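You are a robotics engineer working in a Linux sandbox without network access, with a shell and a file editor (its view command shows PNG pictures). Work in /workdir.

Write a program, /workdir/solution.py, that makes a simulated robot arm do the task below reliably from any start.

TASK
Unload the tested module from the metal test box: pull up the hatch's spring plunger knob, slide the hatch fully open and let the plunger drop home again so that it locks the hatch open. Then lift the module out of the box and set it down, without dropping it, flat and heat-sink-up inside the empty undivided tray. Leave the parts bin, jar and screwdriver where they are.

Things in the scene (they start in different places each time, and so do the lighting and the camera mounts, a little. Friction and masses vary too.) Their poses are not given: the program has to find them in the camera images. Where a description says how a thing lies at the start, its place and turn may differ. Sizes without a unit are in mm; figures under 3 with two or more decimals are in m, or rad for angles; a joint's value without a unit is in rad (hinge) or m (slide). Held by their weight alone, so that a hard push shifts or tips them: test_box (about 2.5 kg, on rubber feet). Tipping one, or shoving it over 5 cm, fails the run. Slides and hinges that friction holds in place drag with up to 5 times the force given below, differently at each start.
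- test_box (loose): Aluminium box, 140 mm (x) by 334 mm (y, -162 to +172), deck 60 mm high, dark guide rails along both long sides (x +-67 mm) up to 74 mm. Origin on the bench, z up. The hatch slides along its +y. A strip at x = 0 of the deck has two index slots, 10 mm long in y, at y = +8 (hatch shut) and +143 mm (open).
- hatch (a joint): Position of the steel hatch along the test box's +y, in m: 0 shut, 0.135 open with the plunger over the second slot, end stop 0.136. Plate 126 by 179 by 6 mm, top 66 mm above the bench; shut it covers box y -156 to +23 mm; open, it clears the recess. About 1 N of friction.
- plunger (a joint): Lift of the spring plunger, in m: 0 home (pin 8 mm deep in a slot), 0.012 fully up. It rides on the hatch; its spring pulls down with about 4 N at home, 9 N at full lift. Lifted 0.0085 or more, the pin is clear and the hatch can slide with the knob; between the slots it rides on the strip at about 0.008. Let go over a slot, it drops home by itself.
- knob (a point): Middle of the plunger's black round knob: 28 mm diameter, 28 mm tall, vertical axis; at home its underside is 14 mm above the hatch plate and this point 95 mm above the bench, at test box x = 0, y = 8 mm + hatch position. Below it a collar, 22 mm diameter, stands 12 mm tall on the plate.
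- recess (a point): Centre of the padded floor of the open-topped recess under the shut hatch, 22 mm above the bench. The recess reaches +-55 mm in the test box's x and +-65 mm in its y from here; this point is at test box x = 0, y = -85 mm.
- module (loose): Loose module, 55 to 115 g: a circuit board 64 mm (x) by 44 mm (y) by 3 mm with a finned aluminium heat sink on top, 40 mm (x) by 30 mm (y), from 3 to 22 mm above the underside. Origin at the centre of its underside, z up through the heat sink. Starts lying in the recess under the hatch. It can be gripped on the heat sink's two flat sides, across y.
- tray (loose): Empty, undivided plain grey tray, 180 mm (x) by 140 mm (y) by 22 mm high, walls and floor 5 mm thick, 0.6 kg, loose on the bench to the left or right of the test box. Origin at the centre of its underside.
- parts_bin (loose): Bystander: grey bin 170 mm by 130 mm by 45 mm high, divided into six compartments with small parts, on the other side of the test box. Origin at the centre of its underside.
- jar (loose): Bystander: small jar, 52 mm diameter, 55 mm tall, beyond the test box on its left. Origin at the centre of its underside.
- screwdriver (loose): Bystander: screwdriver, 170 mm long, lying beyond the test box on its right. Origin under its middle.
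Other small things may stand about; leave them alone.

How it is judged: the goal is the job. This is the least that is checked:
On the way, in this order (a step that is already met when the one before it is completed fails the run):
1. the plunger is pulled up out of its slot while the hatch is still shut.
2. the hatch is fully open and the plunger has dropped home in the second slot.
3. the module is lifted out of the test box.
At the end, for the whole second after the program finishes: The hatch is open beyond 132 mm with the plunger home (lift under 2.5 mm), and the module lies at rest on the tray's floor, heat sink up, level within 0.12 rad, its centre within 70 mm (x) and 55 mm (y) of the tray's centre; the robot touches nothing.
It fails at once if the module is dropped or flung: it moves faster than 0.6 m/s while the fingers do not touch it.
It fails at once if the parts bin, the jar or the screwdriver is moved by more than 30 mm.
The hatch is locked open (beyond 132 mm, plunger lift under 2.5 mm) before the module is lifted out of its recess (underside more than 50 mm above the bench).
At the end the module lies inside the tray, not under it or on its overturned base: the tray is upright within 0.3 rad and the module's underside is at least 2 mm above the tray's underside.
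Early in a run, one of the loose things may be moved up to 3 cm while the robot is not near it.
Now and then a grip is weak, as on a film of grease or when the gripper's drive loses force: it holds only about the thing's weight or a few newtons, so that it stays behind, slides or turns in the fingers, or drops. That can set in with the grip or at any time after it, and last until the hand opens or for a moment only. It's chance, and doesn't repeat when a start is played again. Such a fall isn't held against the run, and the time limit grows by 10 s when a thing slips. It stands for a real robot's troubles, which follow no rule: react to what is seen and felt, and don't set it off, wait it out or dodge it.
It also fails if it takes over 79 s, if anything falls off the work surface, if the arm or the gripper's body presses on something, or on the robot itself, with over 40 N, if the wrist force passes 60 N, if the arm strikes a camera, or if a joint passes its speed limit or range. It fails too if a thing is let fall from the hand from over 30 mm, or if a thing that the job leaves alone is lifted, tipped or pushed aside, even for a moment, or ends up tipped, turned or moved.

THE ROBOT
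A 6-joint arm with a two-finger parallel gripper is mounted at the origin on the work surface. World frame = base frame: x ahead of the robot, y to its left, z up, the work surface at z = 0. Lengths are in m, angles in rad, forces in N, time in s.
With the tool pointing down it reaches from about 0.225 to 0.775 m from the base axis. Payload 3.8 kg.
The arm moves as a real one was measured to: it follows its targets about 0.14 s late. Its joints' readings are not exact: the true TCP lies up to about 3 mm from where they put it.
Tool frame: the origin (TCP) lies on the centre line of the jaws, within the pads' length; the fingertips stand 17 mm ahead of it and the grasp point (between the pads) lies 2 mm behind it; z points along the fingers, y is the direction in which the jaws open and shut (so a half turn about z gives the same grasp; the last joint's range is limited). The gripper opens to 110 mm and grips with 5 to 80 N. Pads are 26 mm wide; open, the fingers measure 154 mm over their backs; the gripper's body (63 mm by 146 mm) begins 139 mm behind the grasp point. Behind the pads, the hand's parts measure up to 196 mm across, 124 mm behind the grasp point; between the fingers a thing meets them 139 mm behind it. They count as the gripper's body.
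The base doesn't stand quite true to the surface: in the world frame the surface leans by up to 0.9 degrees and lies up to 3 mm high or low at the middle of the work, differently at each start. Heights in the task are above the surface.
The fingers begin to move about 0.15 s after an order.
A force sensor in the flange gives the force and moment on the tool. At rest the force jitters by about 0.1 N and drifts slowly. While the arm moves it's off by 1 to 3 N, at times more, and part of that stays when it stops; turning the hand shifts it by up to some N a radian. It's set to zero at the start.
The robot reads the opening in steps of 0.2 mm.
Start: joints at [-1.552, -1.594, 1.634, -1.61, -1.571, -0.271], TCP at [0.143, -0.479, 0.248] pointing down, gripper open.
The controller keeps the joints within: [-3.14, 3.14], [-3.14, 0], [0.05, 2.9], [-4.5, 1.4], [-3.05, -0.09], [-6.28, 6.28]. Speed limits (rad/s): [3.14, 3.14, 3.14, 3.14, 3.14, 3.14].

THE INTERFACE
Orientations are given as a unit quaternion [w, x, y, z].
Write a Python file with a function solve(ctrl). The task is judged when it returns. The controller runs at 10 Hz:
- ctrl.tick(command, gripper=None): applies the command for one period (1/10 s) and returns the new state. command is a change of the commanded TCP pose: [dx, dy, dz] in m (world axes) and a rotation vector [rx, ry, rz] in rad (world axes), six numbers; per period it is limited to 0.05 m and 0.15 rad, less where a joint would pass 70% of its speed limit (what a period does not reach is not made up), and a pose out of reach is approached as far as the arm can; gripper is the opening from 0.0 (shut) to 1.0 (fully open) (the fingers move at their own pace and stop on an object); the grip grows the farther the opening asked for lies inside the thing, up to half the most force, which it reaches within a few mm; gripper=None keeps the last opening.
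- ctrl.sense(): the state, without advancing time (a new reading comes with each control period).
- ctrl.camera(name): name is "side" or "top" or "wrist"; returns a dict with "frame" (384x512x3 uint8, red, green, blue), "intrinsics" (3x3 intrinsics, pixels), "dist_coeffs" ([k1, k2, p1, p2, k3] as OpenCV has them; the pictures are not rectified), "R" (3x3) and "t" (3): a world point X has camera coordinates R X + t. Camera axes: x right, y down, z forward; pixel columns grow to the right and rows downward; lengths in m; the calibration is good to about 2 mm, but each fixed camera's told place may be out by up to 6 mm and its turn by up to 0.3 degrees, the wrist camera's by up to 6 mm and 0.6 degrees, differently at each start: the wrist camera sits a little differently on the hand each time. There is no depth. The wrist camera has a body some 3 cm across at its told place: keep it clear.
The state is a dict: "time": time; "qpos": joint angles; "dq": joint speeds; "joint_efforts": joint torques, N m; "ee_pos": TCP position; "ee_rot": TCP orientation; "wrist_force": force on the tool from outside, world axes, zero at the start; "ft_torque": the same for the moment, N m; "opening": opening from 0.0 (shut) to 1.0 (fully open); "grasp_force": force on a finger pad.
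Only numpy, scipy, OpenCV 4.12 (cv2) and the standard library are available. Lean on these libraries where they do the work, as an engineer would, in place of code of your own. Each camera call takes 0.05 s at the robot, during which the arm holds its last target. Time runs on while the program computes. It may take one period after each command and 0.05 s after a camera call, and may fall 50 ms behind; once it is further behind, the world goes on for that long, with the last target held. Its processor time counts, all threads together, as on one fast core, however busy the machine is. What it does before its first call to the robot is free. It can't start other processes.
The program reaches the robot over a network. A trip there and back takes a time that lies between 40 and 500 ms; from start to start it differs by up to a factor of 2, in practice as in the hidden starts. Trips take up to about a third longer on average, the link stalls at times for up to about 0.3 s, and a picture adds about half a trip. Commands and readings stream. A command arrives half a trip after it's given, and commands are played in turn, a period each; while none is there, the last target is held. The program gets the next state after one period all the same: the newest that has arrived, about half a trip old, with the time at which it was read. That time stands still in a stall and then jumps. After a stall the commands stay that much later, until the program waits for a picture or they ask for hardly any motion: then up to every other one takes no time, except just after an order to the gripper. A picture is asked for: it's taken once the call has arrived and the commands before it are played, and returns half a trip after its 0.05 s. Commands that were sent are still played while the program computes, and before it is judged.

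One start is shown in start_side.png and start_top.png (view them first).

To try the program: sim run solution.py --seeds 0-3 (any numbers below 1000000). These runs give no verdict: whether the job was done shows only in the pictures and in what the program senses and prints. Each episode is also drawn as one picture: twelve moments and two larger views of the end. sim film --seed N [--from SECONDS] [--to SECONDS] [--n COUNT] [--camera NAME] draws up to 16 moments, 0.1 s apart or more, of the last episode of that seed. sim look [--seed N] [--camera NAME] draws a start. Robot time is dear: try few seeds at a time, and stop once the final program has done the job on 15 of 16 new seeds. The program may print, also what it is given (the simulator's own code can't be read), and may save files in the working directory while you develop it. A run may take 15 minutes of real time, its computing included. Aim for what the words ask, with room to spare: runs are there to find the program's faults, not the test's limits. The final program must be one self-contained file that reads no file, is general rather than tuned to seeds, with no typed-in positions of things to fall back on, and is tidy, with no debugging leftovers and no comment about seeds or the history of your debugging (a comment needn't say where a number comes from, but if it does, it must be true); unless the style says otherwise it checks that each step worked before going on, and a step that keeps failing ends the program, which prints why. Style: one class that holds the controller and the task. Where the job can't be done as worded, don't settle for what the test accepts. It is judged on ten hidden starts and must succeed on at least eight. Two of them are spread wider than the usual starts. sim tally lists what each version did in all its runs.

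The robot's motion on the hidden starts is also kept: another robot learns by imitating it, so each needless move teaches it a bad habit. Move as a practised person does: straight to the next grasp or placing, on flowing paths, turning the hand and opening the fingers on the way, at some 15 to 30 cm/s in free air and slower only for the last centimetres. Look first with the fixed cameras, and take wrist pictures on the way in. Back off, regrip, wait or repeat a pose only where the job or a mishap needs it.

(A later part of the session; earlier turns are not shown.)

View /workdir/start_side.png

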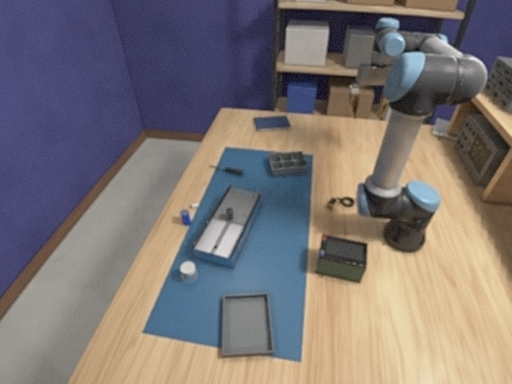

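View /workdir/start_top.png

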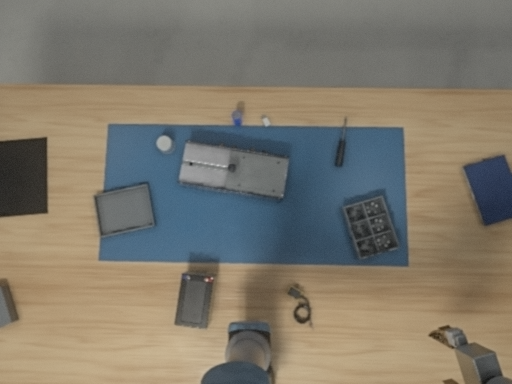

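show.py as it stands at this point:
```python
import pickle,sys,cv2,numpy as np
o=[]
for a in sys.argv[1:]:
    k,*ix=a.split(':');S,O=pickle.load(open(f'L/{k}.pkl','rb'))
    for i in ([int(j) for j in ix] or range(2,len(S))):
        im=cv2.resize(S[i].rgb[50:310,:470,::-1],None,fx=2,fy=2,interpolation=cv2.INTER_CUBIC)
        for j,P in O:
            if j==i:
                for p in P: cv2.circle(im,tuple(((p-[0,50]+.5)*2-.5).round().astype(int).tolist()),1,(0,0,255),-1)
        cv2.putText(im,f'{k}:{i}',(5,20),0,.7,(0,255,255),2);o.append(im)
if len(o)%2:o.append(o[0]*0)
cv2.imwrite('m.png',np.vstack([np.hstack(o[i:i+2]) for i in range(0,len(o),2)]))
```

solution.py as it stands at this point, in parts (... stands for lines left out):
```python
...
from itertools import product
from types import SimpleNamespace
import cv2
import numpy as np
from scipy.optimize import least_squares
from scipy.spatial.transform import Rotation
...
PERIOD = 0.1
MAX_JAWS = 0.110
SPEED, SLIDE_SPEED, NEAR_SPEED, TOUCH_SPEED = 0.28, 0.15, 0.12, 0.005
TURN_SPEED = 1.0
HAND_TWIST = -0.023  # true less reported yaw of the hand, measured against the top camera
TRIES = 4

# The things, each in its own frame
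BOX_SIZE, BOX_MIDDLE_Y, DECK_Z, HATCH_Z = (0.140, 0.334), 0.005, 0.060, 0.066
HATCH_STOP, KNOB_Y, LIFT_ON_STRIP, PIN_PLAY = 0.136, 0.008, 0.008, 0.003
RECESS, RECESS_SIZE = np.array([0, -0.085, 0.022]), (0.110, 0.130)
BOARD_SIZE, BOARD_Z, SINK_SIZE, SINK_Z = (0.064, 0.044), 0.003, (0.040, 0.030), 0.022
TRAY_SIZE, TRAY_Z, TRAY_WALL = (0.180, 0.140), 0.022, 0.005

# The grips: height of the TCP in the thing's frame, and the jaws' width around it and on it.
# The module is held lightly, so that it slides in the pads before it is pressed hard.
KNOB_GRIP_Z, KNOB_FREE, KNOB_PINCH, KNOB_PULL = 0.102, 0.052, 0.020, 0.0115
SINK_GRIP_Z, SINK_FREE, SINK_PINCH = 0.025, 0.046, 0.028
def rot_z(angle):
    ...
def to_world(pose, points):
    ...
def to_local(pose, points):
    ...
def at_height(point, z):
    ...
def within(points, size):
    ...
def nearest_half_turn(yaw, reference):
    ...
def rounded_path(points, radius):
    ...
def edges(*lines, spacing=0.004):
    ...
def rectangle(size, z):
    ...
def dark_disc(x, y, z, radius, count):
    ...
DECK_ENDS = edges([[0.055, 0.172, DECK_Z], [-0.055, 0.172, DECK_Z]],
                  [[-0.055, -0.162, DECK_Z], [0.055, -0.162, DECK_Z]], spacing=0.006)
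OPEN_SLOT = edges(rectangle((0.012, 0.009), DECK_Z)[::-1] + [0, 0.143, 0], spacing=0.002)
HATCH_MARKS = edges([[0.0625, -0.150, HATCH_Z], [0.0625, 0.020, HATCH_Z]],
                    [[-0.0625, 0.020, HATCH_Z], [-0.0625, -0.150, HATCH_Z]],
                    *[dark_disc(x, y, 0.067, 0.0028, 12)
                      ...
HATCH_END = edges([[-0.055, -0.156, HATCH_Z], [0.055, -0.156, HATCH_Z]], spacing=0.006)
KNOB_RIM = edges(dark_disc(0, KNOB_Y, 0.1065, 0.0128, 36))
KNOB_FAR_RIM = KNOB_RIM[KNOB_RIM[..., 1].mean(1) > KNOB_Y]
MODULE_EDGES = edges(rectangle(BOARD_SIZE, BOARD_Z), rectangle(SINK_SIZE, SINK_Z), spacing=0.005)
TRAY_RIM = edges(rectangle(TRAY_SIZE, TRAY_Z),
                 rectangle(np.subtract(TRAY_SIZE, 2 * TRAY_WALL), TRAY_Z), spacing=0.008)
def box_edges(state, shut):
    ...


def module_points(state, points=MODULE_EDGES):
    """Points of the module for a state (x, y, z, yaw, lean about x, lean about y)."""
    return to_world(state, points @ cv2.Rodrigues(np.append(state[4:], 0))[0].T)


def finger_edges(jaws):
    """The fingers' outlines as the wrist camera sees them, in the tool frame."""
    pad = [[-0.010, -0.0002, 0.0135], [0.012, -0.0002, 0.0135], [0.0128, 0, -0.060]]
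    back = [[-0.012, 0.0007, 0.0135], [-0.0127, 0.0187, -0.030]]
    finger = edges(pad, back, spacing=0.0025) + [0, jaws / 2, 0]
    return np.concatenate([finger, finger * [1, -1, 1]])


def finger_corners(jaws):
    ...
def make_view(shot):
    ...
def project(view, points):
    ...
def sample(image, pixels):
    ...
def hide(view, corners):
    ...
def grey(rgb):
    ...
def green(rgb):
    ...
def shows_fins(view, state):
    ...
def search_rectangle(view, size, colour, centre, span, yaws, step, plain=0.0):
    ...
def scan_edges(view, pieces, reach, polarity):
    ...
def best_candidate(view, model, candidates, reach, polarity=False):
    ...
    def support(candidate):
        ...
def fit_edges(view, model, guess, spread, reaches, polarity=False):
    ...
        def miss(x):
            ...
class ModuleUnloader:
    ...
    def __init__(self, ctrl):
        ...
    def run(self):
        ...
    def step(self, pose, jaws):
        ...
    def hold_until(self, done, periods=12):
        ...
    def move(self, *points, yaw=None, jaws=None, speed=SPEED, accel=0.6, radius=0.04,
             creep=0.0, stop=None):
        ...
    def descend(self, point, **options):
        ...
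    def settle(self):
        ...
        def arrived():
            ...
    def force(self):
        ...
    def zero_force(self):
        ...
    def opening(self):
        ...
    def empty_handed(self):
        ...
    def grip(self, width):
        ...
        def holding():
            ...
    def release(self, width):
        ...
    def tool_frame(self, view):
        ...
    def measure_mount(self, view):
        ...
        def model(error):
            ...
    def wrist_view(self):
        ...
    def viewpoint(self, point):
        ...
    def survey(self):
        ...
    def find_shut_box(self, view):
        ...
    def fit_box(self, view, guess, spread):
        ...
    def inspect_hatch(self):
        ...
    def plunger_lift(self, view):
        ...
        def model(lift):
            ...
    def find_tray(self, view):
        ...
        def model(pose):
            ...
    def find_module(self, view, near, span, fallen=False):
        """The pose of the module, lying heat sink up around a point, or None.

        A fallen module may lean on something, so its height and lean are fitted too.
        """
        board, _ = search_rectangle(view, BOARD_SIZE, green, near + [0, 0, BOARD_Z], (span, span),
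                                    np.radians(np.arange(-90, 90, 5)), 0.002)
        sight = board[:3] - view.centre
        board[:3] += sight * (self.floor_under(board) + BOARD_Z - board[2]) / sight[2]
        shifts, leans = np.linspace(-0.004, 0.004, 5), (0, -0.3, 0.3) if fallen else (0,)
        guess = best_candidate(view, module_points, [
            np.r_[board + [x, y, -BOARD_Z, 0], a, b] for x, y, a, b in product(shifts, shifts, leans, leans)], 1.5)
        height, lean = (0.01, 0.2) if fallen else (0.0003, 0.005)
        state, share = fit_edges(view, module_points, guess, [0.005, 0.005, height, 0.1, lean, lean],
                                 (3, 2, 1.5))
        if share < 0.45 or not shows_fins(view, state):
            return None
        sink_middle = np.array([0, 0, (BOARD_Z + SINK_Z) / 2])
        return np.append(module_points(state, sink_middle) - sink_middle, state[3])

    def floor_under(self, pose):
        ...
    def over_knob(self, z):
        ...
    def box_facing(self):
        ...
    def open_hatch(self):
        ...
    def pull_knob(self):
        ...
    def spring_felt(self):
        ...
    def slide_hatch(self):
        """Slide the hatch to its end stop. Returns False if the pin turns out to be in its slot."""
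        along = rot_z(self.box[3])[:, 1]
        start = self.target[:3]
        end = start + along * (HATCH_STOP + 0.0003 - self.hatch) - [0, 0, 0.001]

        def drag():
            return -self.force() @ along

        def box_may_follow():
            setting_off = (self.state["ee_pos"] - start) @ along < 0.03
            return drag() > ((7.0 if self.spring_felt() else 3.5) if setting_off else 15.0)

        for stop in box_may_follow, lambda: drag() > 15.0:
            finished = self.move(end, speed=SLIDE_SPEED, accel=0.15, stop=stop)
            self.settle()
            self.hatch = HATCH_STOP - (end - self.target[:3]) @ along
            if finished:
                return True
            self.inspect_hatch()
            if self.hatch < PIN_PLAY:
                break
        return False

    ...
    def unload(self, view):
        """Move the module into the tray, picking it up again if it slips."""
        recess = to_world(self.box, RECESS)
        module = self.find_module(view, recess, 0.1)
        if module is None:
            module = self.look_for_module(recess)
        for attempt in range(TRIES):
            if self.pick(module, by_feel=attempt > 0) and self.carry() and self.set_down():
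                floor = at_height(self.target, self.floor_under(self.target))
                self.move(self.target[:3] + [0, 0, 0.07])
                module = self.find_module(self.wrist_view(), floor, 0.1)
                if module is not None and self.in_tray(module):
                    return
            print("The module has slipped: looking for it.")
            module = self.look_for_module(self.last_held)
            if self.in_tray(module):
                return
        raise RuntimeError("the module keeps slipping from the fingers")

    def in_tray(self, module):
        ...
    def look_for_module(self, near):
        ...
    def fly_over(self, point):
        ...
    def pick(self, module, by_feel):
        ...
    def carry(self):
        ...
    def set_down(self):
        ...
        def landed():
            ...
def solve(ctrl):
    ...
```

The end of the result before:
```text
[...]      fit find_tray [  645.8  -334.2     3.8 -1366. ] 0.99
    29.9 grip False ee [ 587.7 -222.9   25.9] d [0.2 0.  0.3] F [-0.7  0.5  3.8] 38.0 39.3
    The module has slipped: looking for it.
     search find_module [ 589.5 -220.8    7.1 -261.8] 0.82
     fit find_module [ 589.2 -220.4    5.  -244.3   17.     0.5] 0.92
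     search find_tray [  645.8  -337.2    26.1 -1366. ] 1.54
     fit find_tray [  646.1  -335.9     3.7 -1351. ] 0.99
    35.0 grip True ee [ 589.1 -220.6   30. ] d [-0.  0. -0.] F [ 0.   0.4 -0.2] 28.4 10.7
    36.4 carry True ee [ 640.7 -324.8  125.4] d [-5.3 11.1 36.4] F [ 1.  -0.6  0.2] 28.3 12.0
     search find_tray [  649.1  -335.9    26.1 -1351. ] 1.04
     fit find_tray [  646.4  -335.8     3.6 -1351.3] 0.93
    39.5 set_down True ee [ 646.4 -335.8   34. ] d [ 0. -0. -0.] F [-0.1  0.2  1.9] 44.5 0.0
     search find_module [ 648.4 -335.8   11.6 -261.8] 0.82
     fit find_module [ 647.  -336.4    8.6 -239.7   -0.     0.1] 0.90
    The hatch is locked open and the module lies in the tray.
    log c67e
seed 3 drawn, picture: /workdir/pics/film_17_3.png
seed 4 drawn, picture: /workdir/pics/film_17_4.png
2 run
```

```bash
cd /workdir; python3 show.py c67e:3:5:7:8:9:11 b49d:8:10
```

View /workdir/m.png

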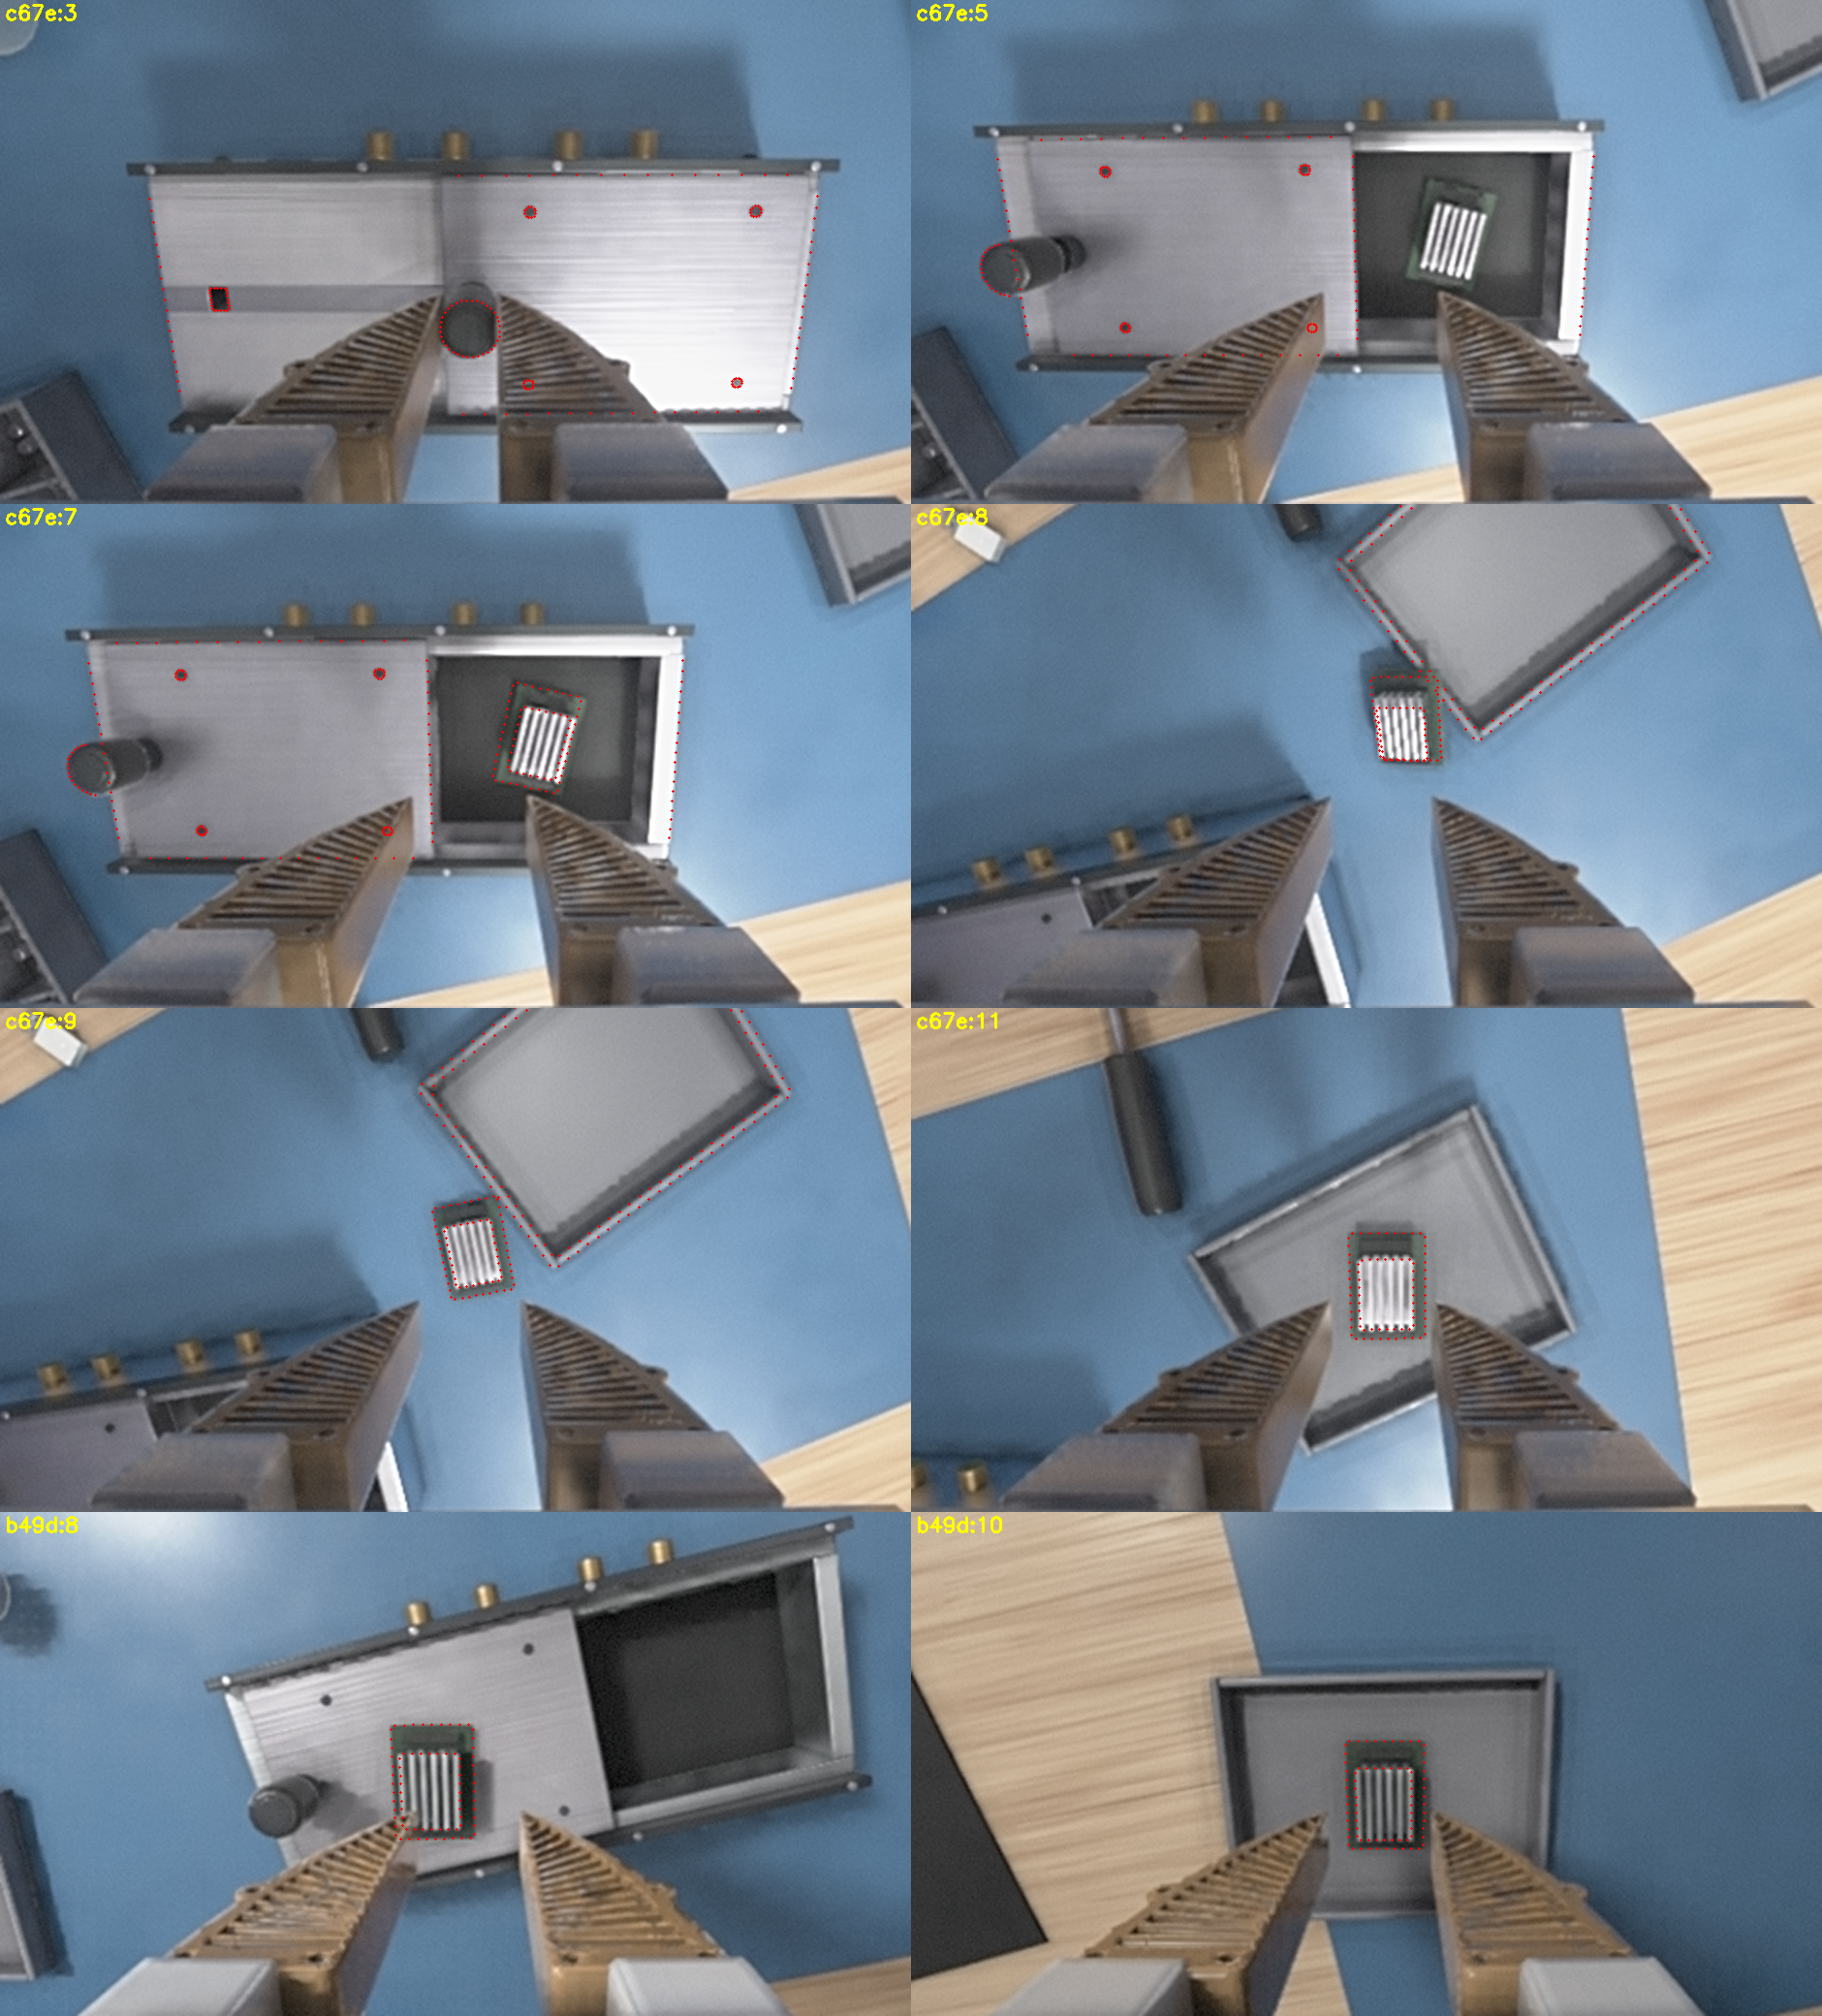

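```bash
cd /workdir; cat e0.py - > ed3.py <<'E'
rep("0.008, 0.008, 0.003","0.008, 0.008, 0.004")
rep('''            self.hatch = HATCH_STOP - (end - self.target[:3]) @ along
''','''            self.hatch = expected = HATCH_STOP - (end - self.target[:3]) @ along
''')
rep("if self.hatch < PIN_PLAY:","if self.hatch < max(PIN_PLAY, expected - 0.005):")
rep('''Slide the hatch to its end stop. Returns False if the pin turns out to be in its slot."""''','''Slide the hatch to its end stop. Returns False if it does not come along.

        A stiff hatch feels much like a caught pin dragging the box; a picture tells them apart.
        """''')
between("        shifts, leans =","        height, lean =",'''        shifts, leans = np.linspace(-0.004, 0.004, 5), (0, -0.3, 0.3) if fallen else (0,)
        candidates = [np.r_[board + [x, y, rise_from_lean(lean) - BOARD_Z, 0], lean]
                      for x, y, *lean in product(shifts, shifts, leans, leans)]
        guess = best_candidate(view, module_points, candidates, 1.5)
''')
rep('''        sink_middle = np''','''        state[2] = max(state[2], self.floor_under(state) + rise_from_lean(state[4:]))
        sink_middle = np''')
rep('''def finger_edges(''','''def rise_from_lean(lean):
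    """How far a leaning module's centre lies above its lowest corner."""
    return abs(np.sin(lean)) @ BOARD_SIZE[::-1] / 2


def finger_edges(''')
rep("The module has slipped: looking for it.","The module has not arrived in the tray: looking for it.")
rep("the module keeps slipping from the fingers","the module cannot be held all the way to the tray")
open('solution.py','w').write(s)
E
python3 ed3.py; sed -n '/^# -* the task/,$p' solution.py; awk 'length>110' solution.py; sim run solution.py --seeds 100-107
```

```text
# ---------------------------------------------------------------- the task

class ModuleUnloader:
    """Holds the controller and what is known of the scene, and does the job."""

    def __init__(self, ctrl):
        self.ctrl = ctrl
        self.state = self.previous = ctrl.sense()
        tool = Rotation.from_quat(self.state["ee_rot"], scalar_first=True).as_matrix()
        self.target = np.append(self.state["ee_pos"], np.arctan2(-tool[0, 1], tool[1, 1]) + HAND_TWIST)
        self.jaws = MAX_JAWS
        self.tare = np.zeros(3)
        self.box = self.tray = None
        self.hatch = 0.0
        self.last_held = self.target[:3]

        view = make_view(ctrl.camera("wrist"))
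        self.told_turn, self.told_place = view.R @ tool, tool.T @ (view.centre - self.target[:3])
        self.mount_error, self.mount_share = np.zeros(6), 0.0
        self.measure_mount(view)

    def run(self):
        self.survey()
        view = self.open_hatch()
        self.unload(view)

    # ---- moving and feeling

    def step(self, pose, jaws):
        change = pose - self.target
        self.target, self.jaws, self.previous = pose, jaws, self.state
        self.state = self.ctrl.tick([*change[:3], 0, 0, change[3]], jaws / MAX_JAWS)
        if not self.empty_handed():
            self.last_held = np.array(self.state["ee_pos"])

    def hold_until(self, done, periods=12):
        for _ in range(periods):
            if done():
                return True
            self.step(self.target, self.jaws)
        return done()

    def move(self, *points, yaw=None, jaws=None, speed=SPEED, accel=0.6, radius=0.04,
             creep=0.0, stop=None):
        """Flow through points, turning the hand and setting the jaws on the way.

        The last stretch, of length creep, is covered at touching speed.
        Returns False if stop() ended the move.
        """
        path = rounded_path([self.target[:3], *points], radius)
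        gaps = np.linalg.norm(np.diff(path, axis=0), axis=1) + 1e-9
        along = np.append(0, np.cumsum(gaps))
        covered = along[1:] - gaps / 2
        room = np.clip(np.minimum(covered, along[-1] - creep - covered), 0, None)
        times = np.append(0, np.cumsum(gaps / np.clip(np.sqrt(2 * accel * room), TOUCH_SPEED, speed)))

        first_yaw, first_jaws = self.target[3], self.jaws
        turn = 0.0 if yaw is None else yaw - first_yaw
        widen = 0.0 if jaws is None else jaws - first_jaws
        count = int(np.ceil(max(times[-1], 2 * abs(turn) / TURN_SPEED) / PERIOD))
        for share in np.arange(1, count + 1) / count:
            place = [np.interp(share * times[-1], times, axis) for axis in path.T]
            eased = np.sin(np.pi / 2 * min(share / 0.8, 1)) ** 2
            self.step(np.append(place, first_yaw + eased * turn), first_jaws + eased * widen)
            if stop and stop():
                return False
        return True

    def descend(self, point, **options):
        """Curve down so as to reach a point from straight above."""
        above = at_height(point, 0.8 * self.target[2] + 0.2 * point[2])
        return self.move(above, point, speed=NEAR_SPEED, accel=0.4, radius=0.02, **options)

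    def settle(self):
        """Wait until the readings show the arm at rest at its target."""
        def arrived():
            place, elapsed = self.state["ee_pos"], self.state["time"] - self.previous["time"]
            return (np.linalg.norm(place - self.target[:3]) < 0.002
                    and np.linalg.norm(place - self.previous["ee_pos"]) < 0.02 * elapsed)
        self.hold_until(arrived, 8)

    def force(self):
        """The force on the tool since the last tare, over the last two readings."""
        return np.add(self.state["wrist_force"], self.previous["wrist_force"]) / 2 - self.tare

    def zero_force(self):
        self.tare = self.tare + self.force()

    def opening(self):
        return self.state["opening"] * MAX_JAWS

    def empty_handed(self):
        return max(self.state["grasp_force"], self.previous["grasp_force"]) < 0.1

    def grip(self, width):
        """Shut the jaws, taring the force up to the touch. Returns whether they hold something."""
        def holding():
            if self.empty_handed():
                self.zero_force()
            return self.state["grasp_force"] > 0.1 and self.opening() < width + 0.009

        self.step(self.target, self.jaws)
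        self.step(self.target, width)
        if not self.hold_until(holding):
            return False
        self.step(self.target, width)
        return True

    def release(self, width):
        """Open the jaws, and stop pressing down on whatever has halted the hand."""
        loose = min(self.opening() + 0.005, width - 0.002)
        self.step(self.target + [0, 0, max(0.0, self.state["ee_pos"][2] - self.target[2]), 0], width)
        if not self.hold_until(lambda: self.opening() > loose, 20):
            raise RuntimeError("the jaws do not open")

    # ---- looking

    def tool_frame(self, view):
        """The tool's turn and place when a wrist picture, as yet uncorrected, was taken."""
        turn = view.R.T @ self.told_turn
        return turn, view.centre - turn @ self.told_place

    def measure_mount(self, view):
        """Measure, from where the open fingers appear, how the wrist camera really sits."""
        turn, place = self.tool_frame(view)
        fingers = finger_edges(MAX_JAWS)

        def model(error):
            return (fingers @ cv2.Rodrigues(error[3:])[0].T + error[:3]) @ turn.T + place

        shifts = np.linspace(-0.008, 0.008, 7)
        guess = best_candidate(view, model, [np.r_[x, y, 0, 0, 0, 0] for x in shifts for y in shifts], 2.5)
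        error, share = fit_edges(view, model, guess, [0.004] * 6, (5, 3, 2))
        if share > max(0.6, self.mount_share):
            self.mount_error, self.mount_share = error, share

    def wrist_view(self):
        """A wrist picture with the mount's error taken out and the hand masked."""
        view = make_view(self.ctrl.camera("wrist"))
        self.state = self.previous = self.ctrl.sense()
        if self.mount_share < 0.85 and self.jaws == MAX_JAWS:
            self.measure_mount(view)
        turn, place = self.tool_frame(view)
        turn = rot_z(HAND_TWIST) @ turn
        skew = cv2.Rodrigues(self.mount_error[3:])[0]
        view.R = self.told_turn @ skew @ turn.T
        view.centre = place + turn @ skew.T @ (self.told_place - self.mount_error[:3])
        for finger in finger_corners(self.opening()):
            hide(view, finger @ turn.T + place)
        view.clear[3 * len(view.clear) // 4:] = 0
        return view

    def viewpoint(self, point):
        """A place for the hand from which the wrist camera sees a low point past the fingers."""
        return at_height(point - 0.02 * rot_z(self.target[3])[:, 0], self.box[2] + 0.14)

    def survey(self):
        """Find the box and the tray, roughly, with the top camera."""
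        yaws, middle, reach = np.radians(np.arange(-90, 90, 5)), (0.5, 0.0), (0.6, 1.4)
        for _ in range(TRIES):
            view = make_view(self.ctrl.camera("top"))
            deck, box_score = search_rectangle(
                view, BOX_SIZE, grey, at_height(middle, DECK_Z), reach, yaws, 0.006)
            hide(view, to_world(deck, rectangle(BOX_SIZE, 0)))
            rim, tray_score = search_rectangle(
                view, TRAY_SIZE, grey, at_height(middle, TRAY_Z), reach, yaws, 0.006, plain=6)
            if min(box_score, tray_score) > 0.8:
                self.box = np.append(to_world(deck, [0, -BOX_MIDDLE_Y, -DECK_Z]), deck[3])
                self.tray = rim - [0, 0, TRAY_Z, 0]
                return
        raise RuntimeError("the top camera does not show both the test box and the tray")

    def find_shut_box(self, view):
        """Find the box from above its knob; it may have been moved since the survey."""
        deck, _ = search_rectangle(view, BOX_SIZE, grey, to_world(self.box, [0, BOX_MIDDLE_Y, HATCH_Z]),
                                   (0.1, 0.1), self.box[3] + np.radians(np.arange(-16, 17, 2)), 0.003)
        candidates = []
        for flip, x, y in product((0, np.pi), *2 * [(-0.005, -0.0025, 0, 0.0025, 0.005)]):
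            turned = deck + [0, 0, 0, flip]
            candidates.append(np.r_[to_world(turned, [x, y - BOX_MIDDLE_Y, -HATCH_Z]), turned[3], 0, 0])
        guess = best_candidate(view, lambda state: box_edges(state, True), candidates, 2.5, True)
        return self.fit_box(view, guess, [0.01, 0.01, 0.01, 0.05, 0.001, 0.0005])

    def fit_box(self, view, guess, spread):
        state, share = fit_edges(view, lambda s: box_edges(s, guess[4] < 0.01), guess, spread,
                                 (4, 3, 2), True)
        if share > 0.55:
            self.box, self.hatch = state[:4], state[4]
        return share > 0.55

    def inspect_hatch(self):
        """Measure the box and the hatch after the knob was handled. Returns the picture.

        The knob may have stayed behind the hand, and the box may have come along with it.
        """
        slide, rise = np.eye(6)[4:]
        shove = np.r_[rot_z(self.box[3])[:, 1], 0, 0, 0] - slide
        for _ in range(TRIES):
            view = self.wrist_view()
            guess = np.r_[self.box, self.hatch, 0]
            for direction, amounts in ((slide, np.arange(-0.045, 0.01, 0.003)),
                                       (shove, np.arange(0, 0.045, 0.003)),
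                                       (rise, (0, LIFT_ON_STRIP))):
                guess = best_candidate(view, lambda state: box_edges(state, state[4] < 0.01),
                                       [guess + a * direction for a in amounts], 2.5, True)
            spread = [0.005, 0.005, 0.002, 0.03, 0.005, 0.005]
            if self.fit_box(view, guess, spread) or self.find_shut_box(view):
                return view
        raise RuntimeError("the wrist camera cannot make out the hatch")

    def plunger_lift(self, view):
        """Read the plunger's lift from the knob's outline, whatever the colour behind it."""
        def model(lift):
            return to_world(self.box, KNOB_FAR_RIM + [0, self.hatch, lift])

        return best_candidate(view, model, np.arange(-0.003, 0.0115, 0.0005), 1)

    def find_tray(self, view):
        """Find the tray from above; it may have been moved since the survey."""
        rim, score = search_rectangle(view, TRAY_SIZE, grey, at_height(self.tray, self.box[2] + TRAY_Z),
                                      (0.1, 0.1), self.tray[3] + np.radians(np.arange(-18, 19, 2)), 0.003)
        shifts = np.linspace(-0.004, 0.004, 5)
        candidates = [rim + [x, y, z - TRAY_Z, 0] for x, y, z in product(shifts, shifts, (-0.005, 0, 0.005))]

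        def model(pose):
            return to_world(pose, TRAY_RIM)

        pose, share = fit_edges(view, model, best_candidate(view, model, candidates, 1.5),
                                [0.005, 0.005, 0.006, 0.05], (2.5, 2, 1.5))
        found = score > 0.5 and share > 0.4
        if found:
            self.tray = pose
        return found

    def find_module(self, view, near, span, fallen=False):
        """The pose of the module, lying heat sink up around a point, or None.

        A fallen module may lean on something, so its height and lean are fitted too.
        """
        board, _ = search_rectangle(view, BOARD_SIZE, green, near + [0, 0, BOARD_Z], (span, span),
                                    np.radians(np.arange(-90, 90, 5)), 0.002)
        sight = board[:3] - view.centre
        board[:3] += sight * (self.floor_under(board) + BOARD_Z - board[2]) / sight[2]
        shifts, leans = np.linspace(-0.004, 0.004, 5), (0, -0.3, 0.3) if fallen else (0,)
        candidates = [np.r_[board + [x, y, rise_from_lean(lean) - BOARD_Z, 0], lean]
                      for x, y, *lean in product(shifts, shifts, leans, leans)]
        guess = best_candidate(view, module_points, candidates, 1.5)
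        height, lean = (0.01, 0.2) if fallen else (0.0003, 0.005)
        state, share = fit_edges(view, module_points, guess, [0.005, 0.005, height, 0.1, lean, lean],
                                 (3, 2, 1.5))
        if share < 0.45 or not shows_fins(view, state):
            return None
        state[2] = max(state[2], self.floor_under(state) + rise_from_lean(state[4:]))
        sink_middle = np.array([0, 0, (BOARD_Z + SINK_Z) / 2])
        return np.append(module_points(state, sink_middle) - sink_middle, state[3])

    def floor_under(self, pose):
        """Height of whatever would carry a module at this place."""
        in_box = to_local(self.box, pose[:3])
        if within(in_box - RECESS, RECESS_SIZE):
            return self.box[2] + RECESS[2]
        if within(in_box - [0, BOX_MIDDLE_Y, 0], BOX_SIZE):
            return self.box[2] + HATCH_Z
        if within(to_local(self.tray, pose[:3]), TRAY_SIZE):
            return self.tray[2] + TRAY_WALL
        return self.box[2]

    # ---- the hatch

    def over_knob(self, z):
        return to_world(self.box, [0, KNOB_Y + self.hatch, z])

    def box_facing(self):
        """The hand's yaw for jaws that open along the box."""
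        return nearest_half_turn(self.box[3], 0.0)

    def open_hatch(self):
        """Lock the hatch open. Returns a picture that shows this, and the recess."""
        self.move(self.over_knob(0.19), self.over_knob(0.15), yaw=self.box_facing(), radius=0.15)
        if not any(self.find_shut_box(self.wrist_view()) for _ in range(TRIES)):
            raise RuntimeError("the wrist camera cannot make out the test box")

        for _ in range(TRIES):
            slid = self.pull_knob() and self.slide_hatch()
            self.release(KNOB_FREE)
            if slid:
                self.move(self.over_knob(0.155), self.viewpoint(to_world(self.box, RECESS + [0, 0.03, 0])))
                view = self.inspect_hatch()
                if self.hatch > 0.131 and self.plunger_lift(view) < LIFT_ON_STRIP / 2:
                    return view
                self.move(self.over_knob(0.15))
            print("The hatch is not locked open yet: gripping the knob again.")
            self.inspect_hatch()
        raise RuntimeError("the hatch does not lock open")

    def pull_knob(self):
        """Grip the knob and pull it up. Returns whether the pin is clear of its slot."""
        on_strip = self.hatch > PIN_PLAY
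        resting = LIFT_ON_STRIP if on_strip else 0.0
        self.descend(self.over_knob(KNOB_GRIP_Z + resting), yaw=self.box_facing(), jaws=KNOB_FREE)
        if not self.grip(KNOB_PINCH):
            return False
        self.move(at_height(self.state["ee_pos"], self.target[2] + KNOB_PULL - resting), accel=0.2)
        self.settle()
        if self.force()[2] < -14 and not on_strip:  # the plunger was up already: the box is rising
            self.move(self.target[:3] - [0, 0, LIFT_ON_STRIP], accel=0.2)
            self.settle()
        return on_strip or self.spring_felt()

    def spring_felt(self):
        return self.force()[2] < -5.5

    def slide_hatch(self):
        """Slide the hatch to its end stop. Returns False if it does not come along.

        A stiff hatch feels much like a caught pin dragging the box; a picture tells them apart.
        """
        along = rot_z(self.box[3])[:, 1]
        start = self.target[:3]
        end = start + along * (HATCH_STOP + 0.0003 - self.hatch) - [0, 0, 0.001]

        def drag():
            return -self.force() @ along

        def box_may_follow():
            setting_off = (self.state["ee_pos"] - start) @ along < 0.03
            return drag() > ((7.0 if self.spring_felt() else 3.5) if setting_off else 15.0)

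        for stop in box_may_follow, lambda: drag() > 15.0:
            finished = self.move(end, speed=SLIDE_SPEED, accel=0.15, stop=stop)
            self.settle()
            self.hatch = expected = HATCH_STOP - (end - self.target[:3]) @ along
            if finished:
                return True
            self.inspect_hatch()
            if self.hatch < max(PIN_PLAY, expected - 0.005):
                break
        return False

    # ---- the module

    def unload(self, view):
        """Move the module into the tray, picking it up again if it slips."""
        recess = to_world(self.box, RECESS)
        module = self.find_module(view, recess, 0.1)
        if module is None:
            module = self.look_for_module(recess)
        for attempt in range(TRIES):
            if self.pick(module, by_feel=attempt > 0) and self.carry() and self.set_down():
                floor = at_height(self.target, self.floor_under(self.target))
                self.move(self.target[:3] + [0, 0, 0.07])
                module = self.find_module(self.wrist_view(), floor, 0.1)
                if module is not None and self.in_tray(module):
                    return
            print("The module has not arrived in the tray: looking for it.")
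            module = self.look_for_module(self.last_held)
            if self.in_tray(module):
                return
        raise RuntimeError("the module cannot be held all the way to the tray")

    def in_tray(self, module):
        corners = to_local(self.tray, to_world(module, rectangle(BOARD_SIZE, 0)))
        return within(corners, np.subtract(TRAY_SIZE, 2 * TRAY_WALL + 0.004)).all()

    def look_for_module(self, near):
        """Search around a point, then along the way it was carried. Ends above the module."""
        recess = to_world(self.box, RECESS)
        for spot in near, (recess + self.tray[:3]) / 2, recess, self.tray[:3]:
            self.fly_over(spot)
            view = self.wrist_view()
            for floor in self.floor_under(spot), self.box[2], self.box[2] + HATCH_Z:
                module = self.find_module(view, at_height(spot, floor), 0.24, fallen=True)
                if module is not None and np.linalg.norm((module[:3] - spot)[:2]) > 0.035:
                    self.fly_over(module[:3])
                    view = self.wrist_view()
                    module = self.find_module(view, module[:3], 0.06, fallen=True)
                if module is not None:
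                    if np.linalg.norm((module - self.tray)[:2]) < 0.15:
                        self.find_tray(view)
                    return module
        raise RuntimeError("the module is nowhere to be seen lying heat sink up")

    def fly_over(self, point):
        goal = self.viewpoint(point)
        self.move(at_height(self.target, max(goal[2], self.target[2])), goal, jaws=SINK_FREE)

    def pick(self, module, by_feel):
        """Grip the heat sink, feeling for the board if asked. Returns whether the jaws hold it."""
        self.last_held = module[:3]
        self.zero_force()
        if not self.descend(module[:3] + [0, 0, SINK_GRIP_Z], jaws=SINK_FREE,
                            yaw=nearest_half_turn(module[3], self.box_facing()),
                            creep=0.006 if by_feel else 0.0, stop=lambda: self.force()[2] > 8):
            self.move(self.state["ee_pos"] + np.array([0, 0, 0.003]))
        if self.grip(SINK_PINCH):
            return True
        self.release(SINK_FREE)
        return False

    def carry(self):
        """Lift the module over the rails and the knob to above the tray. False if it is lost."""
        goal = at_height(self.tray, self.box[2] + SINK_GRIP_Z + 0.06)
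        for _ in range(TRIES):
            start = self.target[:3]
            knob_gap = np.linalg.norm((np.linspace(start, goal) - self.over_knob(0))[:, :2], axis=1).min()
            height = self.box[2] + SINK_GRIP_Z + (0.14 if knob_gap < 0.075 else 0.11)
            if self.move(at_height(start, height), at_height(goal, height), goal, stop=self.empty_handed):
                return True
            self.settle()
            if self.empty_handed():
                return False
        raise RuntimeError("the grip on the module keeps giving way")

    def set_down(self):
        """Lower the module until the tray's floor is felt, and let go. False if it is lost."""
        for _ in range(TRIES):
            view = self.wrist_view()
            hide(view, to_world(self.target, rectangle(np.add(BOARD_SIZE, 0.012), -SINK_GRIP_Z)))
            if self.find_tray(view):
                break
        else:
            raise RuntimeError("the wrist camera cannot make out the tray")

        def landed():
            return self.state["wrist_force"][2] - self.tare[2] > 4.5

        lowest = self.tray[:3] + [0, 0, TRAY_WALL + SINK_GRIP_Z - 0.015]
        self.zero_force()
        for _ in range(TRIES):
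            self.descend(lowest, creep=0.0185, stop=lambda: landed() or self.empty_handed())
            self.settle()
            if self.empty_handed():
                return False
            if landed() and self.state["ee_pos"][2] < lowest[2] + 0.035:
                self.release(SINK_FREE)
                return True
        raise RuntimeError("the tray's floor is not felt where it should be")


def solve(ctrl):
    try:
        ModuleUnloader(ctrl).run()
    except RuntimeError as reason:
        print(f"Stopped: {reason}.")
    else:
        print("The hatch is locked open and the module lies in the tray.")
seed 100: ran (19.9 s, 0.53 s of it while the program computed)
  peaks (forces smoothed over 0.04 s; joint_speed as a share of its limit): {'wrist_N': 11.75, 'joint_speed': 0.23}
  printed:
    The hatch is locked open and the module lies in the tray.
seed 101: ran (20.97 s, 0.61 s of it while the program computed)
  peaks (forces smoothed over 0.04 s; joint_speed as a share of its limit): {'wrist_N': 22.86, 'joint_speed': 0.19}
  printed:
    The hatch is locked open and the module lies in the tray.
seed 102: ran (19.25 s, 0.53 s of it while the program computed)
  peaks (forces smoothed over 0.04 s; joint_speed as a share of its limit): {'wrist_N': 11.28, 'joint_speed': 0.21}
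  printed:
    The hatch is locked open and the module lies in the tray.
seed 103: ran (19.9 s, 0.52 s of it while the program computed)
  peaks (forces smoothed over 0.04 s; joint_speed as a share of its limit): {'wrist_N': 11.76, 'joint_speed': 0.21}
  printed:
    The hatch is locked open and the module lies in the tray.
seed 104: ran (19.56 s, 0.48 s of it while the program computed)
  peaks (forces smoothed over 0.04 s; joint_speed as a share of its limit): {'wrist_N': 13.77, 'joint_speed': 0.21}
  printed:
    The hatch is locked open and the module lies in the tray.
seed 105: ran (19.9 s, 0.49 s of it while the program computed)
  peaks (forces smoothed over 0.04 s; joint_speed as a share of its limit): {'wrist_N': 14.3, 'joint_speed': 0.23}
  printed:
    The hatch is locked open and the module lies in the tray.
seed 106: ran (19.52 s, 0.53 s of it while the program computed)
  peaks (forces smoothed over 0.04 s; joint_speed as a share of its limit): {'wrist_N': 10.7, 'joint_speed': 0.21}
  printed:
    The hatch is locked open and the module lies in the tray.
seed 107: ran (20.27 s, 0.5 s of it while the program computed)
  peaks (forces smoothed over 0.04 s; joint_speed as a share of its limit): {'wrist_N': 18.08, 'joint_speed': 0.19}
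  printed:
    The hatch is locked open and the module lies in the tray.
seed 100 drawn, picture: /workdir/pics/film_25_100.png
seed 101 drawn, picture: /workdir/pics/film_25_101.png
seed 102 drawn, picture: /workdir/pics/film_25_102.png
seed 103 drawn, picture: /workdir/pics/film_25_103.png
seed 104 drawn, picture: /workdir/pics/film_25_104.png
seed 105 drawn, picture: /workdir/pics/film_25_105.png
seed 106 drawn, picture: /workdir/pics/film_25_106.png
seed 107 drawn, picture: /workdir/pics/film_25_107.png
8 run
```

```bash
cd /workdir; cat > ends.py <<'E'
import cv2,glob,sys,numpy as np
o=[]
for s in range(int(sys.argv[1]),int(sys.argv[2])+1):
    im=cv2.resize(cv2.imread(sorted(glob.glob(f'pics/film_*_{s}.png'))[-1])[675:],None,fx=.8,fy=.8,interpolation=cv2.INTER_AREA);cv2.putText(im,str(s),(100,20),0,.7,(0,255,255),2);o.append(im)
cv2.imwrite('m.png',np.vstack([np.hstack(o[i:i+2]) for i in range(0,len(o),2)]))
E
python3 ends.py 100 107; cat > t8.py <<'E'
from solution import *
import pickle
for k,i,p in [('6b70',3,(600.2,-42.6,28,-108)),('6c1f',3,(704.3,-50.7,24.5,225)),('91a0',3,(438.5,-162.4,21.8,-533)),('ae55',3,(652.3,-59.9,24.6,-303)),('e539',3,(560.4,-68.7,26.2,-176)),('b1dc',3,(567.6,-52.2,25.1,83)),('0378',3,(565.8,-29,25,99)),('b49d',10,(554.3,449.3,3.9,-195)),('6c1f',5,(556.8,-303.8,9.1,233)),('c67e',11,(647,-336.4,8.6,-240)),('ae55',5,(416,-285.6,2.4,-300)),('e539',5,(473,453.2,11.1,-177)),('b1dc',5,(386.1,-431.4,.5,84)),('0378',5,(408.9,302.6,7.9,99))]:
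    v=pickle.load(open(f'L/{k}.pkl','rb'))[0][i];st=np.r_[p,0,0]/1e3
    x,y=np.meshgrid(np.linspace(-.012,.012,13),np.linspace(-.014,.014,29))
    a=sample(v.rgb.astype(np.float32),project(v,module_points(st,np.dstack([x,y,0*x+SINK_Z])))).mean((1,2));print(k,i,round(abs(np.diff(a,2)).mean()/a.mean(),2))
E
python3 t8.py
```

View /workdir/m.png

```text
6b70 3 0.31
6c1f 3 0.27
91a0 3 0.32
ae55 3 0.28
e539 3 0.2
b1dc 3 0.19
0378 3 0.25
b49d 10 0.26
6c1f 5 0.22
c67e 11 0.1
ae55 5 0.32
e539 5 0.28
b1dc 5 0.27
0378 5 0.23
```

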